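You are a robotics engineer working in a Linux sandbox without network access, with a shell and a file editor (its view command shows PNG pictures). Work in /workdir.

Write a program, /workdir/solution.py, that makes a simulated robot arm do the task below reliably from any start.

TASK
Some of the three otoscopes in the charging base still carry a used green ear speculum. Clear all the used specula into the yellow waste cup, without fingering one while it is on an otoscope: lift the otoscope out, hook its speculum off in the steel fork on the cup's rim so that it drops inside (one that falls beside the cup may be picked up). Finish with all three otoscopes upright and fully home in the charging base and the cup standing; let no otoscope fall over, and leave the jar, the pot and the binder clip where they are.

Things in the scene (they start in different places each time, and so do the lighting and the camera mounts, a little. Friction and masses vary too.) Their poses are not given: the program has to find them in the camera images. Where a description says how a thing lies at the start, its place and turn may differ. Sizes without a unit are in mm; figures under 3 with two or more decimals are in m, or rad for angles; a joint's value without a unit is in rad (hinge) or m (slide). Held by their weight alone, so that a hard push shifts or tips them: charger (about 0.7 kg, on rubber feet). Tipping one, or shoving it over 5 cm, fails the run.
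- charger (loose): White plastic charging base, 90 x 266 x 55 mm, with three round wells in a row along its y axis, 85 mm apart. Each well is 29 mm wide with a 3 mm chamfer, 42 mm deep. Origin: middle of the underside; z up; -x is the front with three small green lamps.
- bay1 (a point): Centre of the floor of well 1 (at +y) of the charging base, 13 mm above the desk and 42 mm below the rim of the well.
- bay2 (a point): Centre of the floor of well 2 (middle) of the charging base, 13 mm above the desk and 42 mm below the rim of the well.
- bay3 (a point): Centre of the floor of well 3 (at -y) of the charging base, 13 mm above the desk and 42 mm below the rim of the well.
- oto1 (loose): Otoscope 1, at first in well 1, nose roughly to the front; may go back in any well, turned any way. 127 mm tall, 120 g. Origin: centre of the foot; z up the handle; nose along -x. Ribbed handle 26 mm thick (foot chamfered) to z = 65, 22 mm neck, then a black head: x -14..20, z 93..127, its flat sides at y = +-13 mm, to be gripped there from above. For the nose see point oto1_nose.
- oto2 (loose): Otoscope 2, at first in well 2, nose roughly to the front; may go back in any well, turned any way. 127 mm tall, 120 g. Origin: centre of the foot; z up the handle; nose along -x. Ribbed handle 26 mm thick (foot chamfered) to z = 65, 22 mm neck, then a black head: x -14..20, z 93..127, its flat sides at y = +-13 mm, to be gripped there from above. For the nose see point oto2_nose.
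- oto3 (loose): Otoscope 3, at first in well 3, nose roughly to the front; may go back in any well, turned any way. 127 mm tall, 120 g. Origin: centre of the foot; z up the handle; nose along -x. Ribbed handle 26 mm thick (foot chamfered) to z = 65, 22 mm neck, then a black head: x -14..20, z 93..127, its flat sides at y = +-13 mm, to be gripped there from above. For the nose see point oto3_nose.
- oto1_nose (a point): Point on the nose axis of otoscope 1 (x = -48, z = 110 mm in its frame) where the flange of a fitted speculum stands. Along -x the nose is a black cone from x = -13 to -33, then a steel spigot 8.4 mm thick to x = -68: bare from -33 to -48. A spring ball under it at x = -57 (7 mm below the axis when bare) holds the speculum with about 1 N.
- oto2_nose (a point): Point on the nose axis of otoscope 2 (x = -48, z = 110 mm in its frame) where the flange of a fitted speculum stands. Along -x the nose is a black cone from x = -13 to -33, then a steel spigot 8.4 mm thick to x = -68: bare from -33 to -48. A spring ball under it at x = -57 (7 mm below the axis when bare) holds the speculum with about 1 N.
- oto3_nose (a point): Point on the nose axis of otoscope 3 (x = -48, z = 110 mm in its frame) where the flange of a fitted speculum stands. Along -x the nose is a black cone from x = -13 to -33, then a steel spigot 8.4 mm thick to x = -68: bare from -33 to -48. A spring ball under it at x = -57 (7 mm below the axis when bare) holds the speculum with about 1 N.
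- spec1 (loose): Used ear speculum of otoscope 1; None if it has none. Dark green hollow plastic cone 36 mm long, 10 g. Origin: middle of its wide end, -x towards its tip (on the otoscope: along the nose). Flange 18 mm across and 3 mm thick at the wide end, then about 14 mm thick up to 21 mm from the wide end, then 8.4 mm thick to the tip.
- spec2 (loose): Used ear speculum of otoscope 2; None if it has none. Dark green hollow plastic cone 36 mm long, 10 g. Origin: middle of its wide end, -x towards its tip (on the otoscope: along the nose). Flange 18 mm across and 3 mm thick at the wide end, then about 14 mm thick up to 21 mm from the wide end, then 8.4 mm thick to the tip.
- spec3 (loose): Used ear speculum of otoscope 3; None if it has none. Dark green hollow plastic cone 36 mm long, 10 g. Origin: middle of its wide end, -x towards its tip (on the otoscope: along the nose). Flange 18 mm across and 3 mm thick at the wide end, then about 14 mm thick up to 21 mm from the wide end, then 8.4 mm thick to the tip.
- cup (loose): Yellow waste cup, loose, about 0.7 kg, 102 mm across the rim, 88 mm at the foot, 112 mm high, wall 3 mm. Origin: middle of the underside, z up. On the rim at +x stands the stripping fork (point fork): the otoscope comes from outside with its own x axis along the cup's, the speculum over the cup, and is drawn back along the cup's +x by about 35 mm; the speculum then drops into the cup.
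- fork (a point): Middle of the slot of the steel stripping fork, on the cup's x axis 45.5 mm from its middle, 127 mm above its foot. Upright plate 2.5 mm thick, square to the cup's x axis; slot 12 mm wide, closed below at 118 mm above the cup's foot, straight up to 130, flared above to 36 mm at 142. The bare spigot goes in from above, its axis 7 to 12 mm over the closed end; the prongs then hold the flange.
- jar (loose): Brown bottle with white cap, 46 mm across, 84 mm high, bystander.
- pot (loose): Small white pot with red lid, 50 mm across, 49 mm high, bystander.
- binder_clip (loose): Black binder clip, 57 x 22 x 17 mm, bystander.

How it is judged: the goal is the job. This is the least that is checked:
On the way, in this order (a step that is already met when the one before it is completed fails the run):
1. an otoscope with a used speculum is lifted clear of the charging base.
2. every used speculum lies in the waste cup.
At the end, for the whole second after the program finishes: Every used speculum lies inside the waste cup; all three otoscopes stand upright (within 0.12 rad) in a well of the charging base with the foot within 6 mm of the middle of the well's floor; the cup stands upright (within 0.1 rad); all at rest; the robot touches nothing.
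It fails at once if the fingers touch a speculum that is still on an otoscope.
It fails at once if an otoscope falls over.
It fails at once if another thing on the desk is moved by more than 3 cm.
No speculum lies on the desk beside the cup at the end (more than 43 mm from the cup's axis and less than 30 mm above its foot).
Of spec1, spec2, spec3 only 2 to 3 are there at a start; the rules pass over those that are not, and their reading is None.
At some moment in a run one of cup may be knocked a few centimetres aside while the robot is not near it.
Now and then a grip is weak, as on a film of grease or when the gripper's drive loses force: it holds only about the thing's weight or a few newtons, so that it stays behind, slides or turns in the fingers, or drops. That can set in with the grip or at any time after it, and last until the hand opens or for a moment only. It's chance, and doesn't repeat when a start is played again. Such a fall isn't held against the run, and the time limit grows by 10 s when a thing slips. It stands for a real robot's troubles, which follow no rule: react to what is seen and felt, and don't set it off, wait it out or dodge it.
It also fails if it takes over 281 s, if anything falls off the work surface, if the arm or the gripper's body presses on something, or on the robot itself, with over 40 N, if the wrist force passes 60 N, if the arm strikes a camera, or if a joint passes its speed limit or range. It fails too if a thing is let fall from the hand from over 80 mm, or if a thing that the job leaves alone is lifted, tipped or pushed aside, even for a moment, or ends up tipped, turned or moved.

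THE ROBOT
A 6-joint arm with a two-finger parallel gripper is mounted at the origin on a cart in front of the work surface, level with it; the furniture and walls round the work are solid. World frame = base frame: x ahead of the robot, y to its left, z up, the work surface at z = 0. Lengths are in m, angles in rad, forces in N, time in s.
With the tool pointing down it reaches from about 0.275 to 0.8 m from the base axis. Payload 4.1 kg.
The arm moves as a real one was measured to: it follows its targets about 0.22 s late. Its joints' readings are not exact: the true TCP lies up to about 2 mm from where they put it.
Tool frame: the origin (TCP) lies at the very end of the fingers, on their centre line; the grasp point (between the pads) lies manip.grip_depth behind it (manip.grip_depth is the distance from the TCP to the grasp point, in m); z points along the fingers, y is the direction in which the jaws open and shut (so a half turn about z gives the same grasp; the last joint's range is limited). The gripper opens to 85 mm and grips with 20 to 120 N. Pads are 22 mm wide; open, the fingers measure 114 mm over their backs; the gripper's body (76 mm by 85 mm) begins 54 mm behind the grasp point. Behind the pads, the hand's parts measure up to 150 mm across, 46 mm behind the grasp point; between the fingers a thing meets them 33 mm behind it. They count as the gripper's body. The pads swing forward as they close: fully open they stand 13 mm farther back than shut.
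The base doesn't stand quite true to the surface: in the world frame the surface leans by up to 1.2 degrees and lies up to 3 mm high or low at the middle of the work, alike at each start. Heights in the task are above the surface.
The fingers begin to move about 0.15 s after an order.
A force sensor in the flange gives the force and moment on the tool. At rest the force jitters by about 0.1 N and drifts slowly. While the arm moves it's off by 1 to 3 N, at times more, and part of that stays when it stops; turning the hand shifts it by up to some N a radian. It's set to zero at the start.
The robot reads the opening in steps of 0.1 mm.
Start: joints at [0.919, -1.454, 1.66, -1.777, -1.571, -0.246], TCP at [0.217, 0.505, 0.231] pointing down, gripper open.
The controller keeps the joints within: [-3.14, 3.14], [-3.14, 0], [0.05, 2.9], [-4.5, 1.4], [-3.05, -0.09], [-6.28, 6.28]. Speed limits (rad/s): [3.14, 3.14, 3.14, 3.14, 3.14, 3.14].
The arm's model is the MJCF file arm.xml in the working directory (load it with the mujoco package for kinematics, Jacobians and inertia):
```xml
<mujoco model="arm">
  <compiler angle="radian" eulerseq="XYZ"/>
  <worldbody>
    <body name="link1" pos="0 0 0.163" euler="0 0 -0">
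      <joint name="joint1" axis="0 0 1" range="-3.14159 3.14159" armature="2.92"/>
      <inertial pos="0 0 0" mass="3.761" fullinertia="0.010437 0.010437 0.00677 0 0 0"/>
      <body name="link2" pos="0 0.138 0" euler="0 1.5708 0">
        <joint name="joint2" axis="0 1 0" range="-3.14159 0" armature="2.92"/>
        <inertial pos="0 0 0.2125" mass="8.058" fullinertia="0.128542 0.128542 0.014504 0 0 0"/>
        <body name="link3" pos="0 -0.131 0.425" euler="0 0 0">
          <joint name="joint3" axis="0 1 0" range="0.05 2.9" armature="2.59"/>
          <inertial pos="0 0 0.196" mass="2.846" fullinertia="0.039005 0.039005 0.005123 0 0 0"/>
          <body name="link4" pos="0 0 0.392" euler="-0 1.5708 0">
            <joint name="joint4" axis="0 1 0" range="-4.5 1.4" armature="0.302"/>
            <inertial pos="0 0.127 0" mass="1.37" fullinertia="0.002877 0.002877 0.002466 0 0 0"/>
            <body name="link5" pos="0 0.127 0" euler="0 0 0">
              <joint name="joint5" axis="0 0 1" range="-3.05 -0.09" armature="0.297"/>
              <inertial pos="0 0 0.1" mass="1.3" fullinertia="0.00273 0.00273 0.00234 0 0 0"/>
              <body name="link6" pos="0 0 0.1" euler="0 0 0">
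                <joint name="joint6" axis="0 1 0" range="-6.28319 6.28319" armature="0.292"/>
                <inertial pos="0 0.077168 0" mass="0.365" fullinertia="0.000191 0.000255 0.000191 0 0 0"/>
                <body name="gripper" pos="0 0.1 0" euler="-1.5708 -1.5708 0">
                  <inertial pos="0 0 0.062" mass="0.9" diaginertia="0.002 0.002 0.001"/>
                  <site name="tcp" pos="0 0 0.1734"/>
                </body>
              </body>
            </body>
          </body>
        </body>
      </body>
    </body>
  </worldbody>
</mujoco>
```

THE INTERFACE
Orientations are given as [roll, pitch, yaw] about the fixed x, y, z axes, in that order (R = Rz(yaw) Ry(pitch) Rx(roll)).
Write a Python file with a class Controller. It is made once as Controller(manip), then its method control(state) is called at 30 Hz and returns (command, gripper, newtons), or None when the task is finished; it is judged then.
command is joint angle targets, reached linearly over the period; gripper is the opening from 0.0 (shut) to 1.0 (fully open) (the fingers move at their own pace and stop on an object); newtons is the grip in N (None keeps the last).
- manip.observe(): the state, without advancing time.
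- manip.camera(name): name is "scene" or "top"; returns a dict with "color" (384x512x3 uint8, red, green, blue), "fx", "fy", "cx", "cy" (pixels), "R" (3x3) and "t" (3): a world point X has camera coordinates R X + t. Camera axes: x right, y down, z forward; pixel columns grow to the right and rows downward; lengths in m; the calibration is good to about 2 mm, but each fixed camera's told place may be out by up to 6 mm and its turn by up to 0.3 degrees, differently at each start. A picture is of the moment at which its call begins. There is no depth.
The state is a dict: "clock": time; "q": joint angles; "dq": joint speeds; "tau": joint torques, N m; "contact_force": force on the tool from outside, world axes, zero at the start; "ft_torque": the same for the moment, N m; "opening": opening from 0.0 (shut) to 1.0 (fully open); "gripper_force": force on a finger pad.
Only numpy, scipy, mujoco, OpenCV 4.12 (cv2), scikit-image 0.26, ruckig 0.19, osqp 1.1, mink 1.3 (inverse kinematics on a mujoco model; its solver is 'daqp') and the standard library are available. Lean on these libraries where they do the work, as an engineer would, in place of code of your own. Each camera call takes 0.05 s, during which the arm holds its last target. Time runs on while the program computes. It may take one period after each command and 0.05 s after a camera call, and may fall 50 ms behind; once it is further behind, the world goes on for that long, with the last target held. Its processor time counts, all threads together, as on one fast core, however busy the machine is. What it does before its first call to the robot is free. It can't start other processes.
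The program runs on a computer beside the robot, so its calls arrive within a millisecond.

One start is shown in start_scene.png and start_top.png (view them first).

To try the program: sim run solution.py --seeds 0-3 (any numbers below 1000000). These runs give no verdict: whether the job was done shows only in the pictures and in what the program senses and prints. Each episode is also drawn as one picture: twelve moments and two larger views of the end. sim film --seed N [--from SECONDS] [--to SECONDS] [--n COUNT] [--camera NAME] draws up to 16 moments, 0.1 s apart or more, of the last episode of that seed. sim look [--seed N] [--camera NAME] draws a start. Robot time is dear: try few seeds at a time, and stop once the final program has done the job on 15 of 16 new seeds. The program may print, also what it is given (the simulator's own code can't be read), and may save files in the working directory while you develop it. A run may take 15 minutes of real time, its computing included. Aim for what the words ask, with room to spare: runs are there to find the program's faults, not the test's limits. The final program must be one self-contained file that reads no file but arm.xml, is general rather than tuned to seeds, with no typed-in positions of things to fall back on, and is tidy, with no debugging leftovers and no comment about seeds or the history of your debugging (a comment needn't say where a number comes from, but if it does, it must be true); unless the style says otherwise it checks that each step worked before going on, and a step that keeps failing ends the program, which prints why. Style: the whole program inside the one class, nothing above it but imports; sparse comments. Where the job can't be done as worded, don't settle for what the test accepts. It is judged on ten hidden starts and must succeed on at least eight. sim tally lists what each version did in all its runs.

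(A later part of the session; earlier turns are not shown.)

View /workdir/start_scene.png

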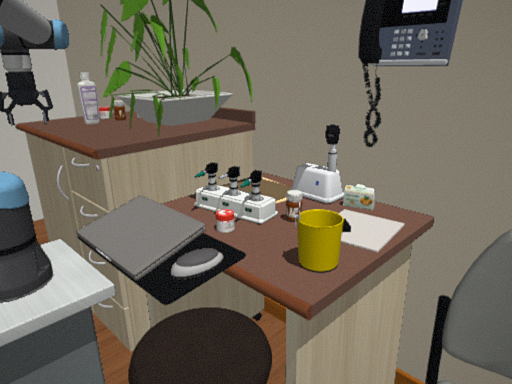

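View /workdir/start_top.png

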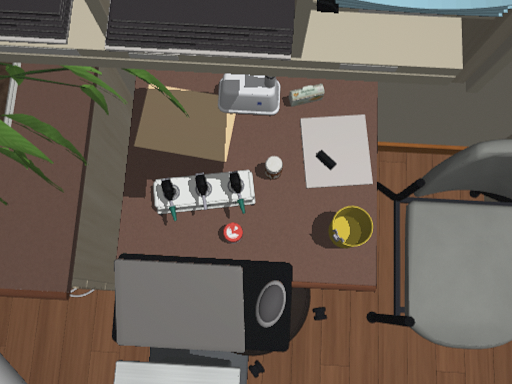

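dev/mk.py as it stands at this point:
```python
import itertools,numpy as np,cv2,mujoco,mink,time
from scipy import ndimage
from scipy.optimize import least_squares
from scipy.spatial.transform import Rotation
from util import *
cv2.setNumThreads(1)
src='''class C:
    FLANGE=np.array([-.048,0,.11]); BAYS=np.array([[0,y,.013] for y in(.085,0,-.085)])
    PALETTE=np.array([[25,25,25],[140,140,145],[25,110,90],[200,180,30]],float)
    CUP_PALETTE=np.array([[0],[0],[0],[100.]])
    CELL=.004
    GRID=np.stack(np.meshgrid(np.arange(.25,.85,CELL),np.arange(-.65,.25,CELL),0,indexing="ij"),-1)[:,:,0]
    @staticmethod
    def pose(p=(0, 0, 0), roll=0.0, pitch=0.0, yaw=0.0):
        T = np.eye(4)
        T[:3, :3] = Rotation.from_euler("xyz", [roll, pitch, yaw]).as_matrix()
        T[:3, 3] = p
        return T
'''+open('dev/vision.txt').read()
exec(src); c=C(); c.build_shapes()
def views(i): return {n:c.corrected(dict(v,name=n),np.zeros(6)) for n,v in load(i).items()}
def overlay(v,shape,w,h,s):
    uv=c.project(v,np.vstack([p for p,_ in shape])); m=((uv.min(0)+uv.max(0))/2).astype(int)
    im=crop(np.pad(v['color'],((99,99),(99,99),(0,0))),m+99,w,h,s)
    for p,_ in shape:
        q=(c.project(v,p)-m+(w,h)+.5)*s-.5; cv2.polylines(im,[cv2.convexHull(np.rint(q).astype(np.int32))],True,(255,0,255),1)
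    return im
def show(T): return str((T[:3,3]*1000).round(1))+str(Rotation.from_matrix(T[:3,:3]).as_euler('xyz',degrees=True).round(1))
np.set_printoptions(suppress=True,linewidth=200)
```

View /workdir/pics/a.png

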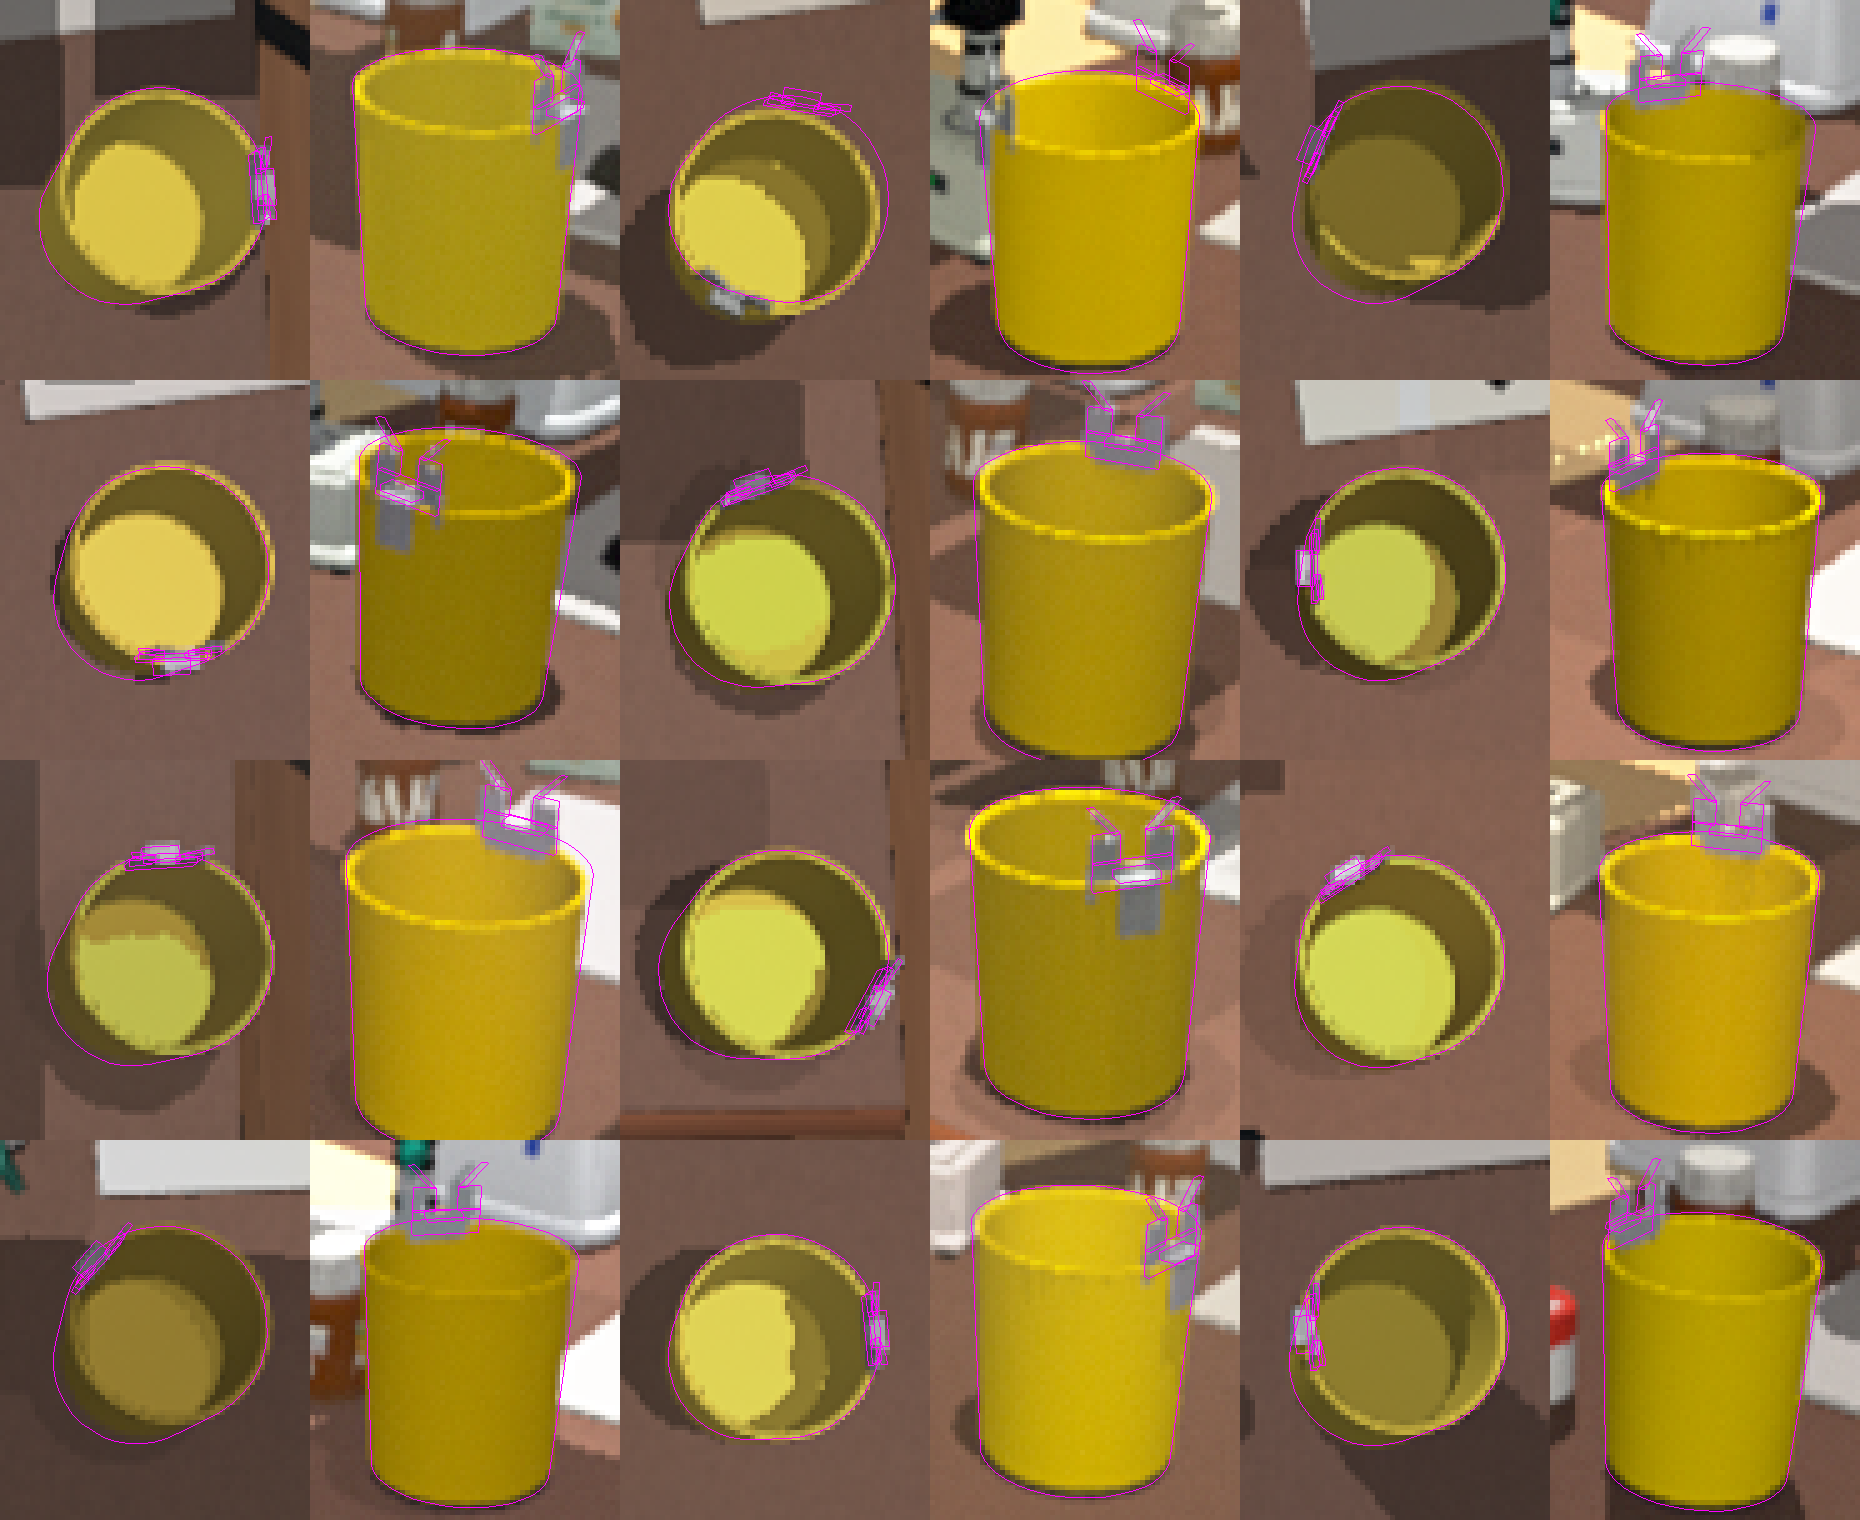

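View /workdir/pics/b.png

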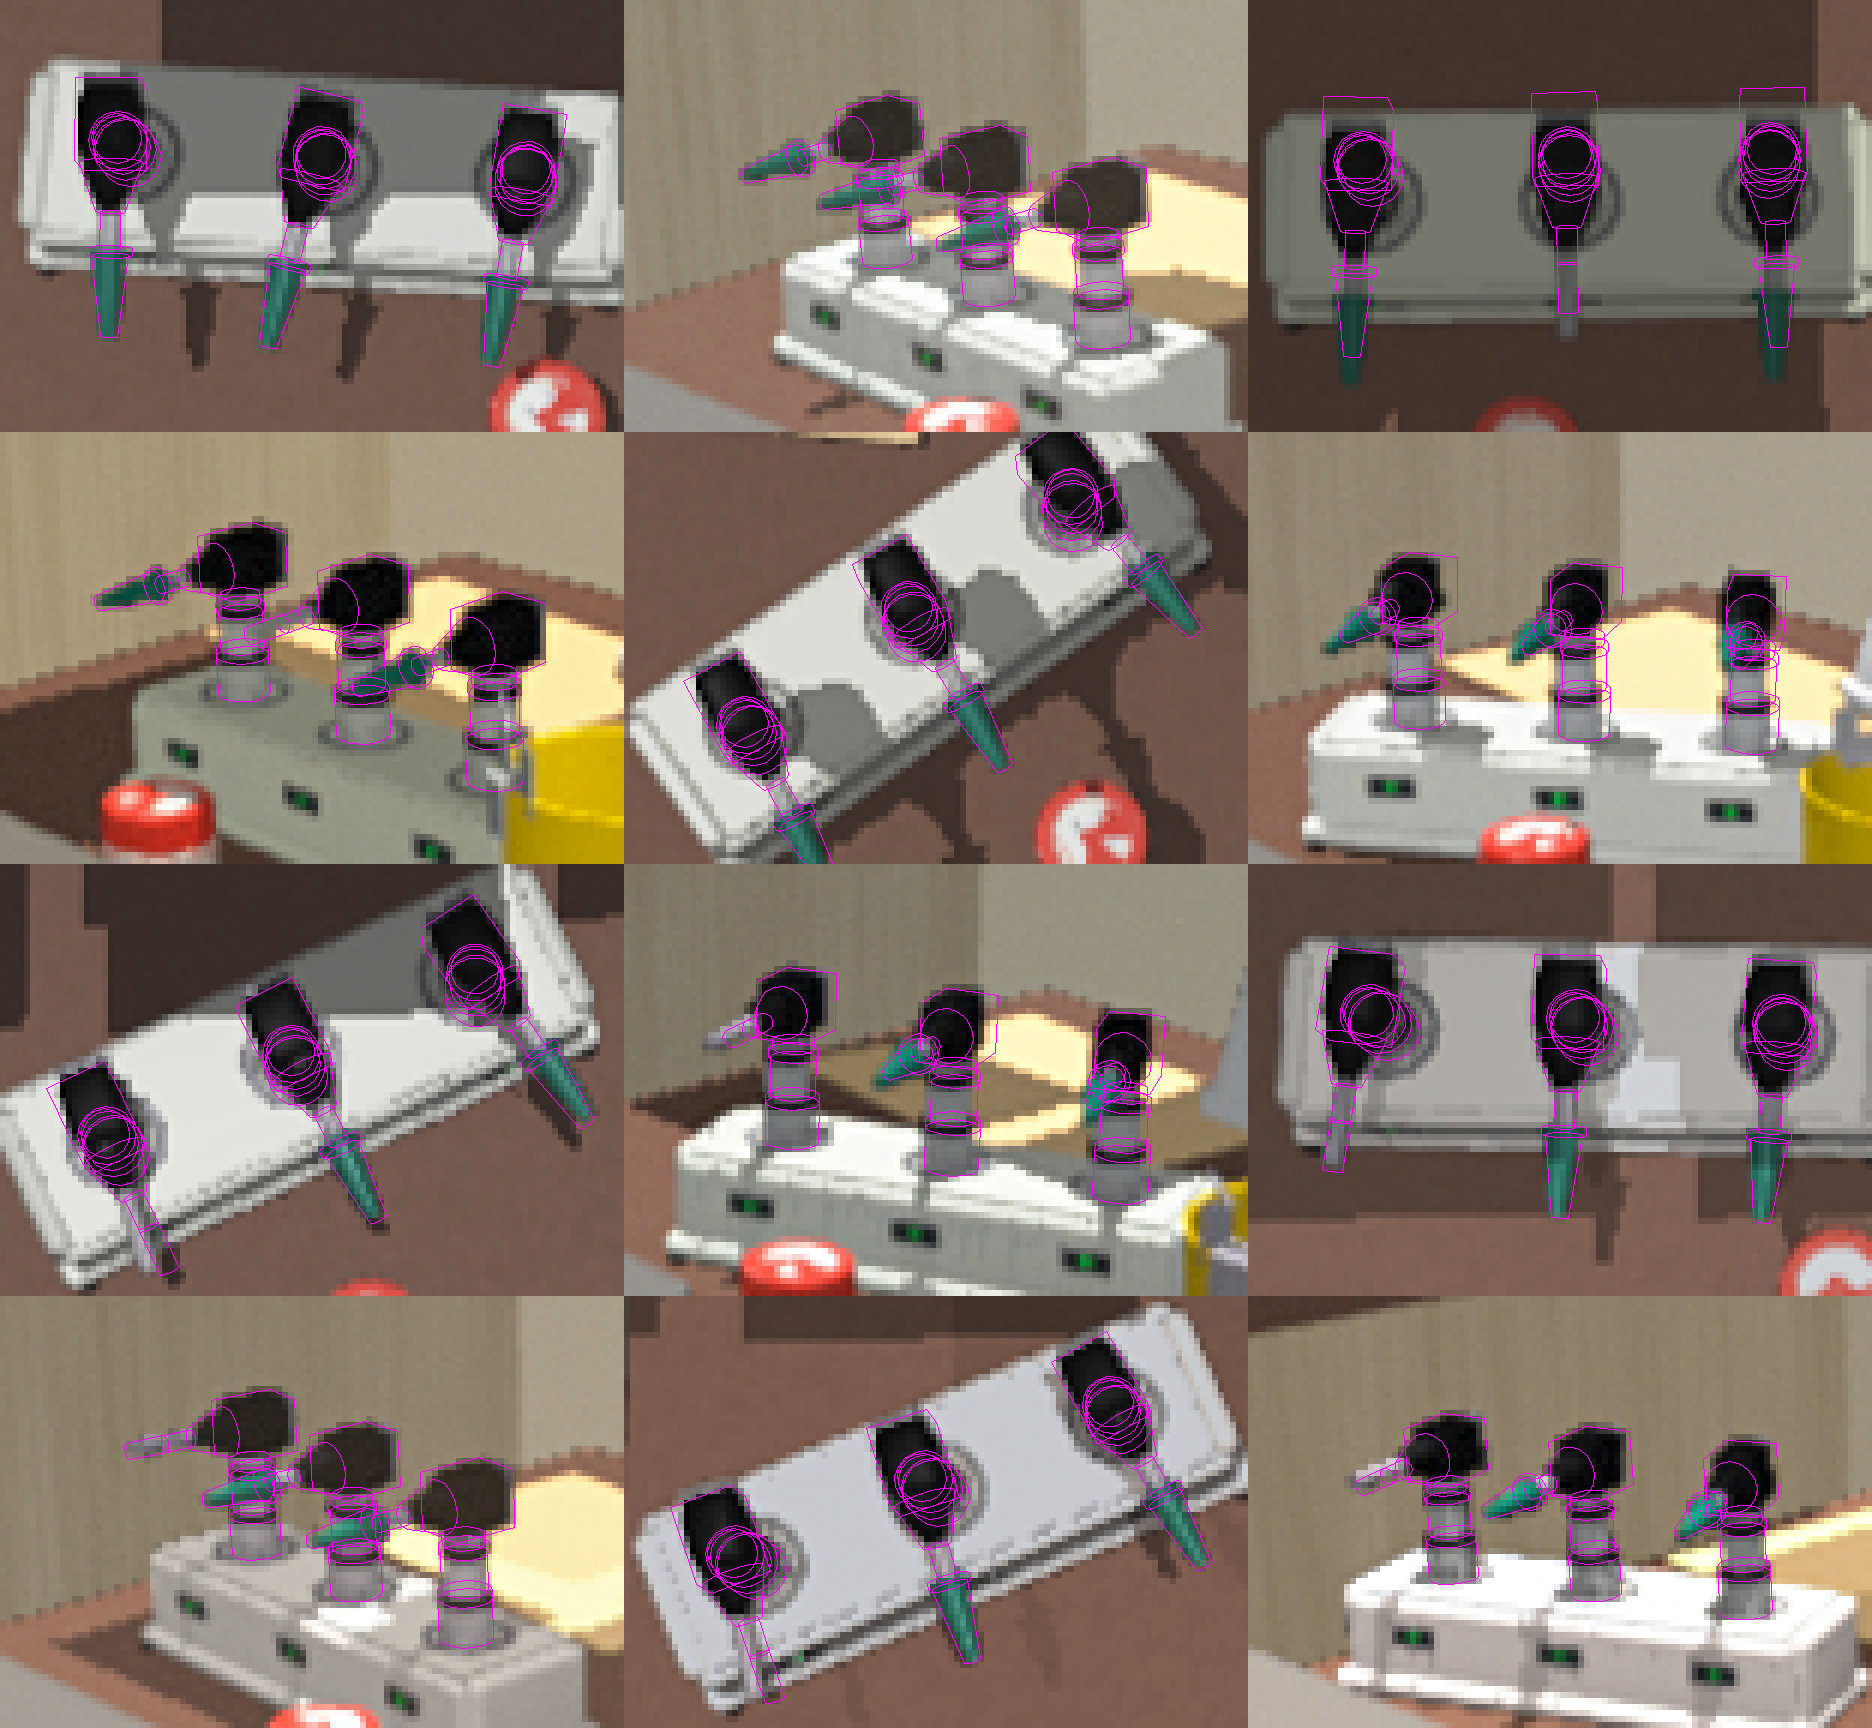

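```bash
cd /workdir; python - <<'E'
s=open('dev/vision.txt').read()
s=s.replace("""            (box((44.2, 46.8), (-17, 17), (106, 118)), steel),
            (box((46, 54), (-9, 9), (112, 115)), steel)]""","""            (box((44.2, 46.8), (-17, 17), (106, 118)), steel),
            (box((46, 54), (-8, 8), (112, 115)), steel),
            (box((52, 54), (-8, 8), (94, 115)), steel)]""")
open('dev/vision.txt','w').write(s)
E
cat > dev/head.txt <<'E'
import itertools

import cv2
import mink
import mujoco
import numpy as np
import ruckig
from scipy import ndimage
from scipy.optimize import least_squares
from scipy.spatial.transform import Rotation


class Controller:
    """Strips the used specula off the otoscopes in the waste cup's fork and puts the otoscopes back.

    The job is one generator that yields once per control period. Poses are 4x4 matrices.
    """

    PERIOD = 1 / 30
    DOWN = np.diag([1.0, -1.0, -1.0, 1.0])
    FLANGE = np.array([-0.048, 0, 0.11])
    BAYS = np.array([[0, 0.085, 0.013], [0, 0, 0.013], [0, -0.085, 0.013]])
    PALETTE = np.array([[25.0, 25, 25], [140, 140, 145], [25, 110, 90], [200, 180, 30]])
    CUP_PALETTE = np.array([[0.0], [0], [0], [100]])
    CELL = 0.004
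    GRID = np.moveaxis(np.mgrid[0.25:0.85:CELL, -0.65:0.25:CELL, 0:1][..., 0], 0, -1)

    def __init__(self, manip):
        cv2.setNumThreads(1)
        self.manip = manip
        self.model = mujoco.MjModel.from_xml_path("arm.xml")
        self.config = mink.Configuration(self.model)
        self.ik_task = mink.FrameTask("tcp", "site", position_cost=1.0, orientation_cost=0.3)
        self.ik_limits = [mink.ConfigurationLimit(self.model)]
        self.build_shapes()
        self.camera_fix = {"top": np.zeros(6), "scene": np.zeros(6)}
        self.state = manip.observe()
        self.q = np.array(self.state["q"])
        self.target = self.fk(self.q)
        self.yaw = self.swing_twist(self.target)[1]
        self.opening, self.newtons = 1.0, 40.0
        self.program = self.run()

    def control(self, state):
        self.state = state
        try:
            next(self.program)
        except StopIteration:
            return None
        return self.q, self.opening, self.newtons

E
cat > dev/motion.txt <<'E'
    # ---------------------------------------------------------------- motion

    @staticmethod
    def pose(p=(0, 0, 0), roll=0.0, pitch=0.0, yaw=0.0):
        T = np.eye(4)
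        T[:3, :3] = Rotation.from_euler("xyz", [roll, pitch, yaw]).as_matrix()
        T[:3, 3] = p
        return T

    @staticmethod
    def heading(T):
        return np.arctan2(T[1, 0], T[0, 0])

    @staticmethod
    def at_height(T, z):
        T = T.copy()
        T[2, 3] = z
        return T

    def swing_twist(self, T):
        """A tool orientation as its tilt from straight down (a rotation vector) and its yaw."""
        swing, _ = Rotation.align_vectors([T[:3, 2]], [[0, 0, -1]])
        return swing.as_rotvec(), self.heading(swing.inv().as_matrix() @ T[:3, :3])

    def fk(self, q):
        self.config.update(q)
        return self.config.get_transform_frame_to_world("tcp", "site").as_matrix()

    def tool(self):
        return self.fk(self.state["q"])

    def ik(self, T, q):
        self.config.update(q)
        self.ik_task.set_target(mink.SE3.from_matrix(T))
        for _ in range(30):
            if np.abs(self.ik_task.compute_error(self.config)).max() < 2e-5:
                return self.config.q
            step = mink.solve_ik(self.config, [self.ik_task], 1.0, "daqp", 1e-7, limits=self.ik_limits)
            self.config.integrate_inplace(step / max(1.0, 2 * np.abs(step).max()), 1.0)
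        return None

    def aim(self, T):
        q = self.ik(T, self.q)
        if q is None or np.abs(q - self.q).max() > 2.8 * self.PERIOD:
            raise RuntimeError("the arm cannot follow the path")
        self.target, self.q = T, q

    def wait(self, seconds):
        for _ in range(round(seconds / self.PERIOD)):
            yield

    def settle(self):
        yield from self.wait(0.25)
        for _ in range(30):
            if np.abs(self.state["q"] - self.q).max() < 3e-4:
                break
            yield

    def move(self, goal, speed=0.3, until=None):
        """Straight move. Returns True if until() cut it short; the arm then stays where it is."""
        start = self.target
        (swing0, _), (swing1, yaw1), yaw0 = self.swing_twist(start), self.swing_twist(goal), self.yaw
        yaw1 = min((y for y in yaw1 + 2 * np.pi * np.arange(-1, 2) if abs(y) < 4.6), key=lambda y: abs(y - yaw0))
        shift = goal[:3, 3] - start[:3, 3]
        length = np.linalg.norm(shift) + 1e-4
        angle = abs(yaw1 - yaw0) + 1.5 * np.linalg.norm(swing1 - swing0) + 1e-3
        plan, profile = ruckig.InputParameter(1), ruckig.Trajectory(1)
        plan.target_position = [1.0]
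        plan.max_velocity = [min(speed / length, 1.6 / angle)]
        plan.max_acceleration = [min(0.8 / length, 3.0 / angle)]
        plan.max_jerk = [6 * plan.max_acceleration[0]]
        ruckig.Ruckig(1).calculate(plan, profile)
        for t in np.arange(0, profile.duration, self.PERIOD) + self.PERIOD:
            s = profile.at_time(min(t, profile.duration))[0][0]
            self.yaw = yaw0 + s * (yaw1 - yaw0)
            T = self.pose(start[:3, 3] + s * shift, np.pi, 0, self.yaw)
            T[:3, :3] = Rotation.from_rotvec(swing0 + s * (swing1 - swing0)).as_matrix() @ T[:3, :3]
            self.aim(T)
            yield
            if until and until():
                self.aim(self.tool())
                return True
        return False

    def set_jaws(self, opening):
        self.opening = opening
        yield from self.wait(0.3)
        for _ in range(20):
            before = self.state["opening"]
            yield from self.wait(0.1)
            if abs(self.state["opening"] - before) < 0.002:
                break

    def calibrate(self):
        """Correct the told camera poses by showing both cameras the shut fingertips round the work."""
        empty = self.look()
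        sightings = {name: [] for name in empty}
        yield from self.move(self.at_height(self.target, 0.3))
        yield from self.move(self.pose((0.36, 0.05, 0.3)) @ self.DOWN, 0.4)
        for x, y in ((0.53, 0.02), (0.62, -0.15), (0.6, -0.4), (0.44, -0.42), (0.5, -0.22)):
            self.opening = 0.8
            yield from self.move(self.pose((x, y, 0.19), np.pi, -0.9, np.arctan2(y, x)))
            yield from self.settle()
            backdrops = dict(empty, **self.look(["top"]))
            yield from self.set_jaws(0.0)
            for name, view in self.look().items():
                uv = self.fingertip_pixel(view, backdrops[name]["color"], self.tool())
                if uv is not None:
                    sightings[name].append((*self.tool()[:3, 3], *uv))
        for name, seen in sightings.items():
            self.camera_fix[name] = self.solve_camera(empty[name], np.reshape(seen, (-1, 5)))
        return {name: self.corrected(view, self.camera_fix[name]) for name, view in empty.items()}

    def solve_camera(self, view, seen):
        spread = np.repeat([0.004, 0.004], 3)

        def error(x):
            return self.project(self.corrected(view, x * spread), seen[:, :3]) - seen[:, 3:]

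        x = np.zeros(6)
        for loss in ("soft_l1", "cauchy"):
            x = least_squares(lambda x: np.r_[error(x).ravel() / 0.25, x], x, loss=loss, f_scale=2).x
        print(view["name"], (x*spread).round(4), error(0*x).round(2).tolist(), error(x).round(2).tolist())  # DBG
        if np.sum(np.linalg.norm(error(x), axis=1) < 1) < 3:
            raise RuntimeError(f"the {view['name']} camera could not be calibrated on the fingertips")
        return x * spread

E
cat > dev/job.txt <<'E'
    def run(s):
        import pickle,os
        V=yield from s.calibrate()
        s.cup=s.find_cup(V); ch,O,used=s.find_otoscopes(V)
        sh=lambda T:str((T[:3,3]*1000).round(1))+str(Rotation.from_matrix(T[:3,:3]).as_euler('xyz',degrees=True).round(1))
        print(s.state['clock'],sh(s.cup),sh(ch),used)
        k=used.index(True); G=s.pose(s.apply(O[k],(.002,0,.105)),yaw=s.heading(O[k]))@s.pose((0,0,-.0187))@s.DOWN
        s.opening=.65
        yield from s.move(s.at_height(G,.19)); yield from s.move(G,.1); yield from s.settle()
        pr=lambda:print(round(s.state['clock'],2),s.state['contact_force'].round(2),s.state['ft_torque'].round(3),round(s.state['opening']*85,1),round(s.state['gripper_force'],1))
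        pr(); s.newtons=60
        for _ in s.set_jaws(0): pr(); yield
        for i,_ in enumerate(s.move(s.at_height(G,.25),.08)):
            if i%4==0:pr()
            yield
        yield from s.settle(); pr()
        L=[]
        for yaw in (-.78,.0,.78):
            yield from s.move(s.pose((.25,-.48,.3),np.pi,0,yaw)); yield from s.settle(); pr()
            L.append((s.look(['scene'],4),s.tool()))
        pickle.dump((V,L,np.linalg.inv(G)@O[k]),open('data/c%d.pkl'%round(ch[0,3]*1000),'wb'))
E
cat dev/head.txt dev/job.txt dev/motion.txt dev/vision.txt > dev/ex.py; sim run dev/ex.py --seeds 1-2; ls data
```

```text
seed 1: stopped at 17.50 s: the program stopped with an error, or used up its computing time (17.5 s)
  peaks (forces smoothed over 0.04 s; joint_speed as a share of its limit): {'wrist_N': 0.96, 'joint_speed': 0.65}
  printed:
    Traceback (most recent call last):
      File "/workdir/dev/ex.py", line 47, in control
        next(self.program)
        ~~~~^^^^^^^^^^^^^^
      File "/workdir/dev/ex.py", line 54, in run
        V=yield from s.calibrate()
          ^^^^^^^^^^^^^^^^^^^^^^^^
      File "/workdir/dev/ex.py", line 183, in calibrate
        self.camera_fix[name] = self.solve_camera(empty[name], np.reshape(seen, (-1, 5)))
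                                ~~~~~~~~~~~~~~~~~^^^^^^^^^^^^^^^^^^^^^^^^^^^^^^^^^^^^^^^^
      File "/workdir/dev/ex.py", line 197, in solve_camera
        raise RuntimeError(f"the {view['name']} camera could not be calibrated on the fingertips")
    RuntimeError: the scene camera could not be calibrated on the fingertips
    top [ 0.0028 -0.0028  0.0017 -0.0026 -0.0038 -0.002 ] [[3.07, -3.26], [3.28, -2.7], [3.26, -2.45], [3.63, -2.72], [2.89, -2.03]] [[-0.04, -0.37], [0.1, 0.07], [-0.09, 0.12], [0.39, -0.26], [-0.24, 0.64]]
    scene [ 0.003   0.002  -0.0047  0.0036 -0.0077 -0.0007] [[-0.35, 0.9], [4.53, 4.25], [0.69, 1.0], [2.89, 3.06], [3.49, 3.03]] [[-3.9, -1.83], [1.36, 1.49], [-2.2, -1.95], [-0.14, -0.02], [0.22, 0.16]]
seed 2: ran (33.57 s, 0.57 s of it while the program computed)
  peaks (forces smoothed over 0.04 s; joint_speed as a share of its limit): {'wrist_N': 1.9, 'joint_speed': 0.65}
  printed:
    top [-0.0007 -0.0017 -0.0005  0.0022 -0.0002  0.0014] [[0.71, 1.56], [0.81, 1.5], [0.51, 1.64], [1.05, 1.17], [1.23, -8.46]] [[-0.17, -0.04], [0.01, -0.0], [-0.27, 0.29], [0.13, -0.16], [0.36, -9.91]]
    scene [ 0.0015 -0.0004  0.0053  0.0089 -0.0074  0.0005] [[3.13, 1.77], [4.07, 2.37], [3.67, 1.17], [2.37, -0.04], [3.45, 1.23]] [[-0.23, 0.05], [0.77, 0.83], [0.12, 0.06], [-1.21, -0.85], [0.07, -0.07]]
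    17.3 [ 551.1 -347.8   -1.9][-0.5  0.3 66.4] [600.7 -89.2  -2. ][-0.6 -1.1 34.3] [True, True, True]
    21.9 [-0.6  -0.98  0.27] [ 0.005 -0.019 -0.01 ] 55.3 0.0
    21.9 [-0.6  -0.98  0.27] [ 0.005 -0.019 -0.01 ] 55.3 0.0
    21.93 [-0.54 -1.06  0.38] [-0.004 -0.017 -0.007] 55.3 0.0
    21.97 [-0.87 -0.97  0.51] [ 0.004 -0.013 -0.021] 55.3 0.0
    22.0 [-0.51 -0.94  0.59] [ 0.006 -0.017 -0.019] 55.3 0.0
    22.03 [-0.46 -0.83  0.35] [-0.    -0.025 -0.006] 55.3 0.0
    22.07 [-0.4  -1.14  0.5 ] [ 0.003 -0.013 -0.012] 53.9 0.0
    22.1 [-0.56 -0.96  0.23] [-0.    -0.022 -0.009] 49.4 0.0
    22.13 [-0.53 -1.04  0.36] [-0.003 -0.025 -0.   ] 44.6 0.0
    22.17 [-0.55 -1.13  0.17] [-0.009 -0.019 -0.009] 39.6 0.0
    22.2 [-0.74 -0.92  0.35] [ 0.008 -0.013 -0.006] 34.6 0.0
    22.23 [-0.47 -1.03  0.32] [-0.003 -0.021 -0.013] 29.6 0.0
    22.27 [-0.09  1.41  4.85] [ 0.516 -0.212 -0.022] 25.3 60.7
    22.3 [ 0.2  -0.15  1.57] [ 0.151 -0.141 -0.013] 25.3 60.4
    22.33 [-0.02 -0.46  1.56] [ 0.122 -0.147 -0.005] 25.3 60.4
    22.37 [-0.13 -0.36  1.66] [ 0.128 -0.153 -0.008] 25.3 60.4
    22.4 [-0.24 -0.51  1.45] [ 0.124 -0.156 -0.014] 25.3 60.4
    22.53 [ 0.02 -0.72  0.86] [ 0.1   -0.198 -0.005] 25.3 60.4
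    22.67 [-0.44 -0.19 -1.83] [ 0.17  -0.107 -0.019] 25.3 60.1
    22.8 [-1.01 -1.09 -1.76] [ 0.015 -0.028 -0.019] 25.3 60.1
    22.93 [-0.64 -1.19 -1.93] [ 0.016 -0.036 -0.014] 25.3 60.1
    23.07 [-0.96 -0.39 -2.11] [ 0.02  -0.024 -0.011] 25.3 60.1
    23.2 [-0.31 -0.55 -1.54] [ 0.016 -0.028 -0.005] 25.3 60.1
    23.33 [-0.2  -0.44 -1.33] [ 0.006 -0.028 -0.011] 25.3 60.1
    23.47 [-0.65 -0.93 -1.6 ] [ 0.009 -0.038 -0.016] 25.3 60.1
    23.6 [-0.4  -0.89 -1.38] [ 0.024 -0.034 -0.014] 25.3 60.1
    23.73 [ 0.   -0.5  -1.31] [ 0.027 -0.029 -0.007] 25.3 60.1
    23.87 [-0.06 -0.87 -1.66] [ 0.013 -0.035 -0.009] 25.3 60.1
    24.0 [-0.83 -1.15 -1.94] [ 0.011 -0.037 -0.01 ] 25.3 60.1
    24.13 [-0.09 -0.75 -1.22] [ 0.014 -0.032 -0.013] 25.3 60.1
    24.27 [-0.76 -0.78 -2.28] [ 0.02  -0.029 -0.018] 25.3 60.1
    24.4 [-0.77 -1.13 -1.92] [ 0.014 -0.024 -0.016] 25.3 60.1
    24.53 [-0.79 -1.12 -0.83] [ 0.016 -0.031 -0.013] 25.3 60.1
    25.13 [-0.33 -1.01 -1.46] [ 0.013 -0.029 -0.027] 25.3 60.1
    28.07 [-1.78 -0.14 -1.27] [-0.025 -0.042 -0.026] 25.3 60.1
    30.07 [-0.88 -0.51 -1.64] [-0.005 -0.038 -0.019] 25.3 60.1
    32.07 [-0.01 -0.07 -1.42] [-0.01  -0.028 -0.005] 25.3 60.2
seed 1 drawn, picture: /workdir/pics/film_16_1.png
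seed 2 drawn, picture: /workdir/pics/film_16_2.png
2 run
c601.pkl
ex.pkl
s0.pkl
s1.pkl
s10.pkl
s11.pkl
s2.pkl
s3.pkl
s4.pkl
s5.pkl
s6.pkl
s7.pkl
s8.pkl
s9.pkl
```

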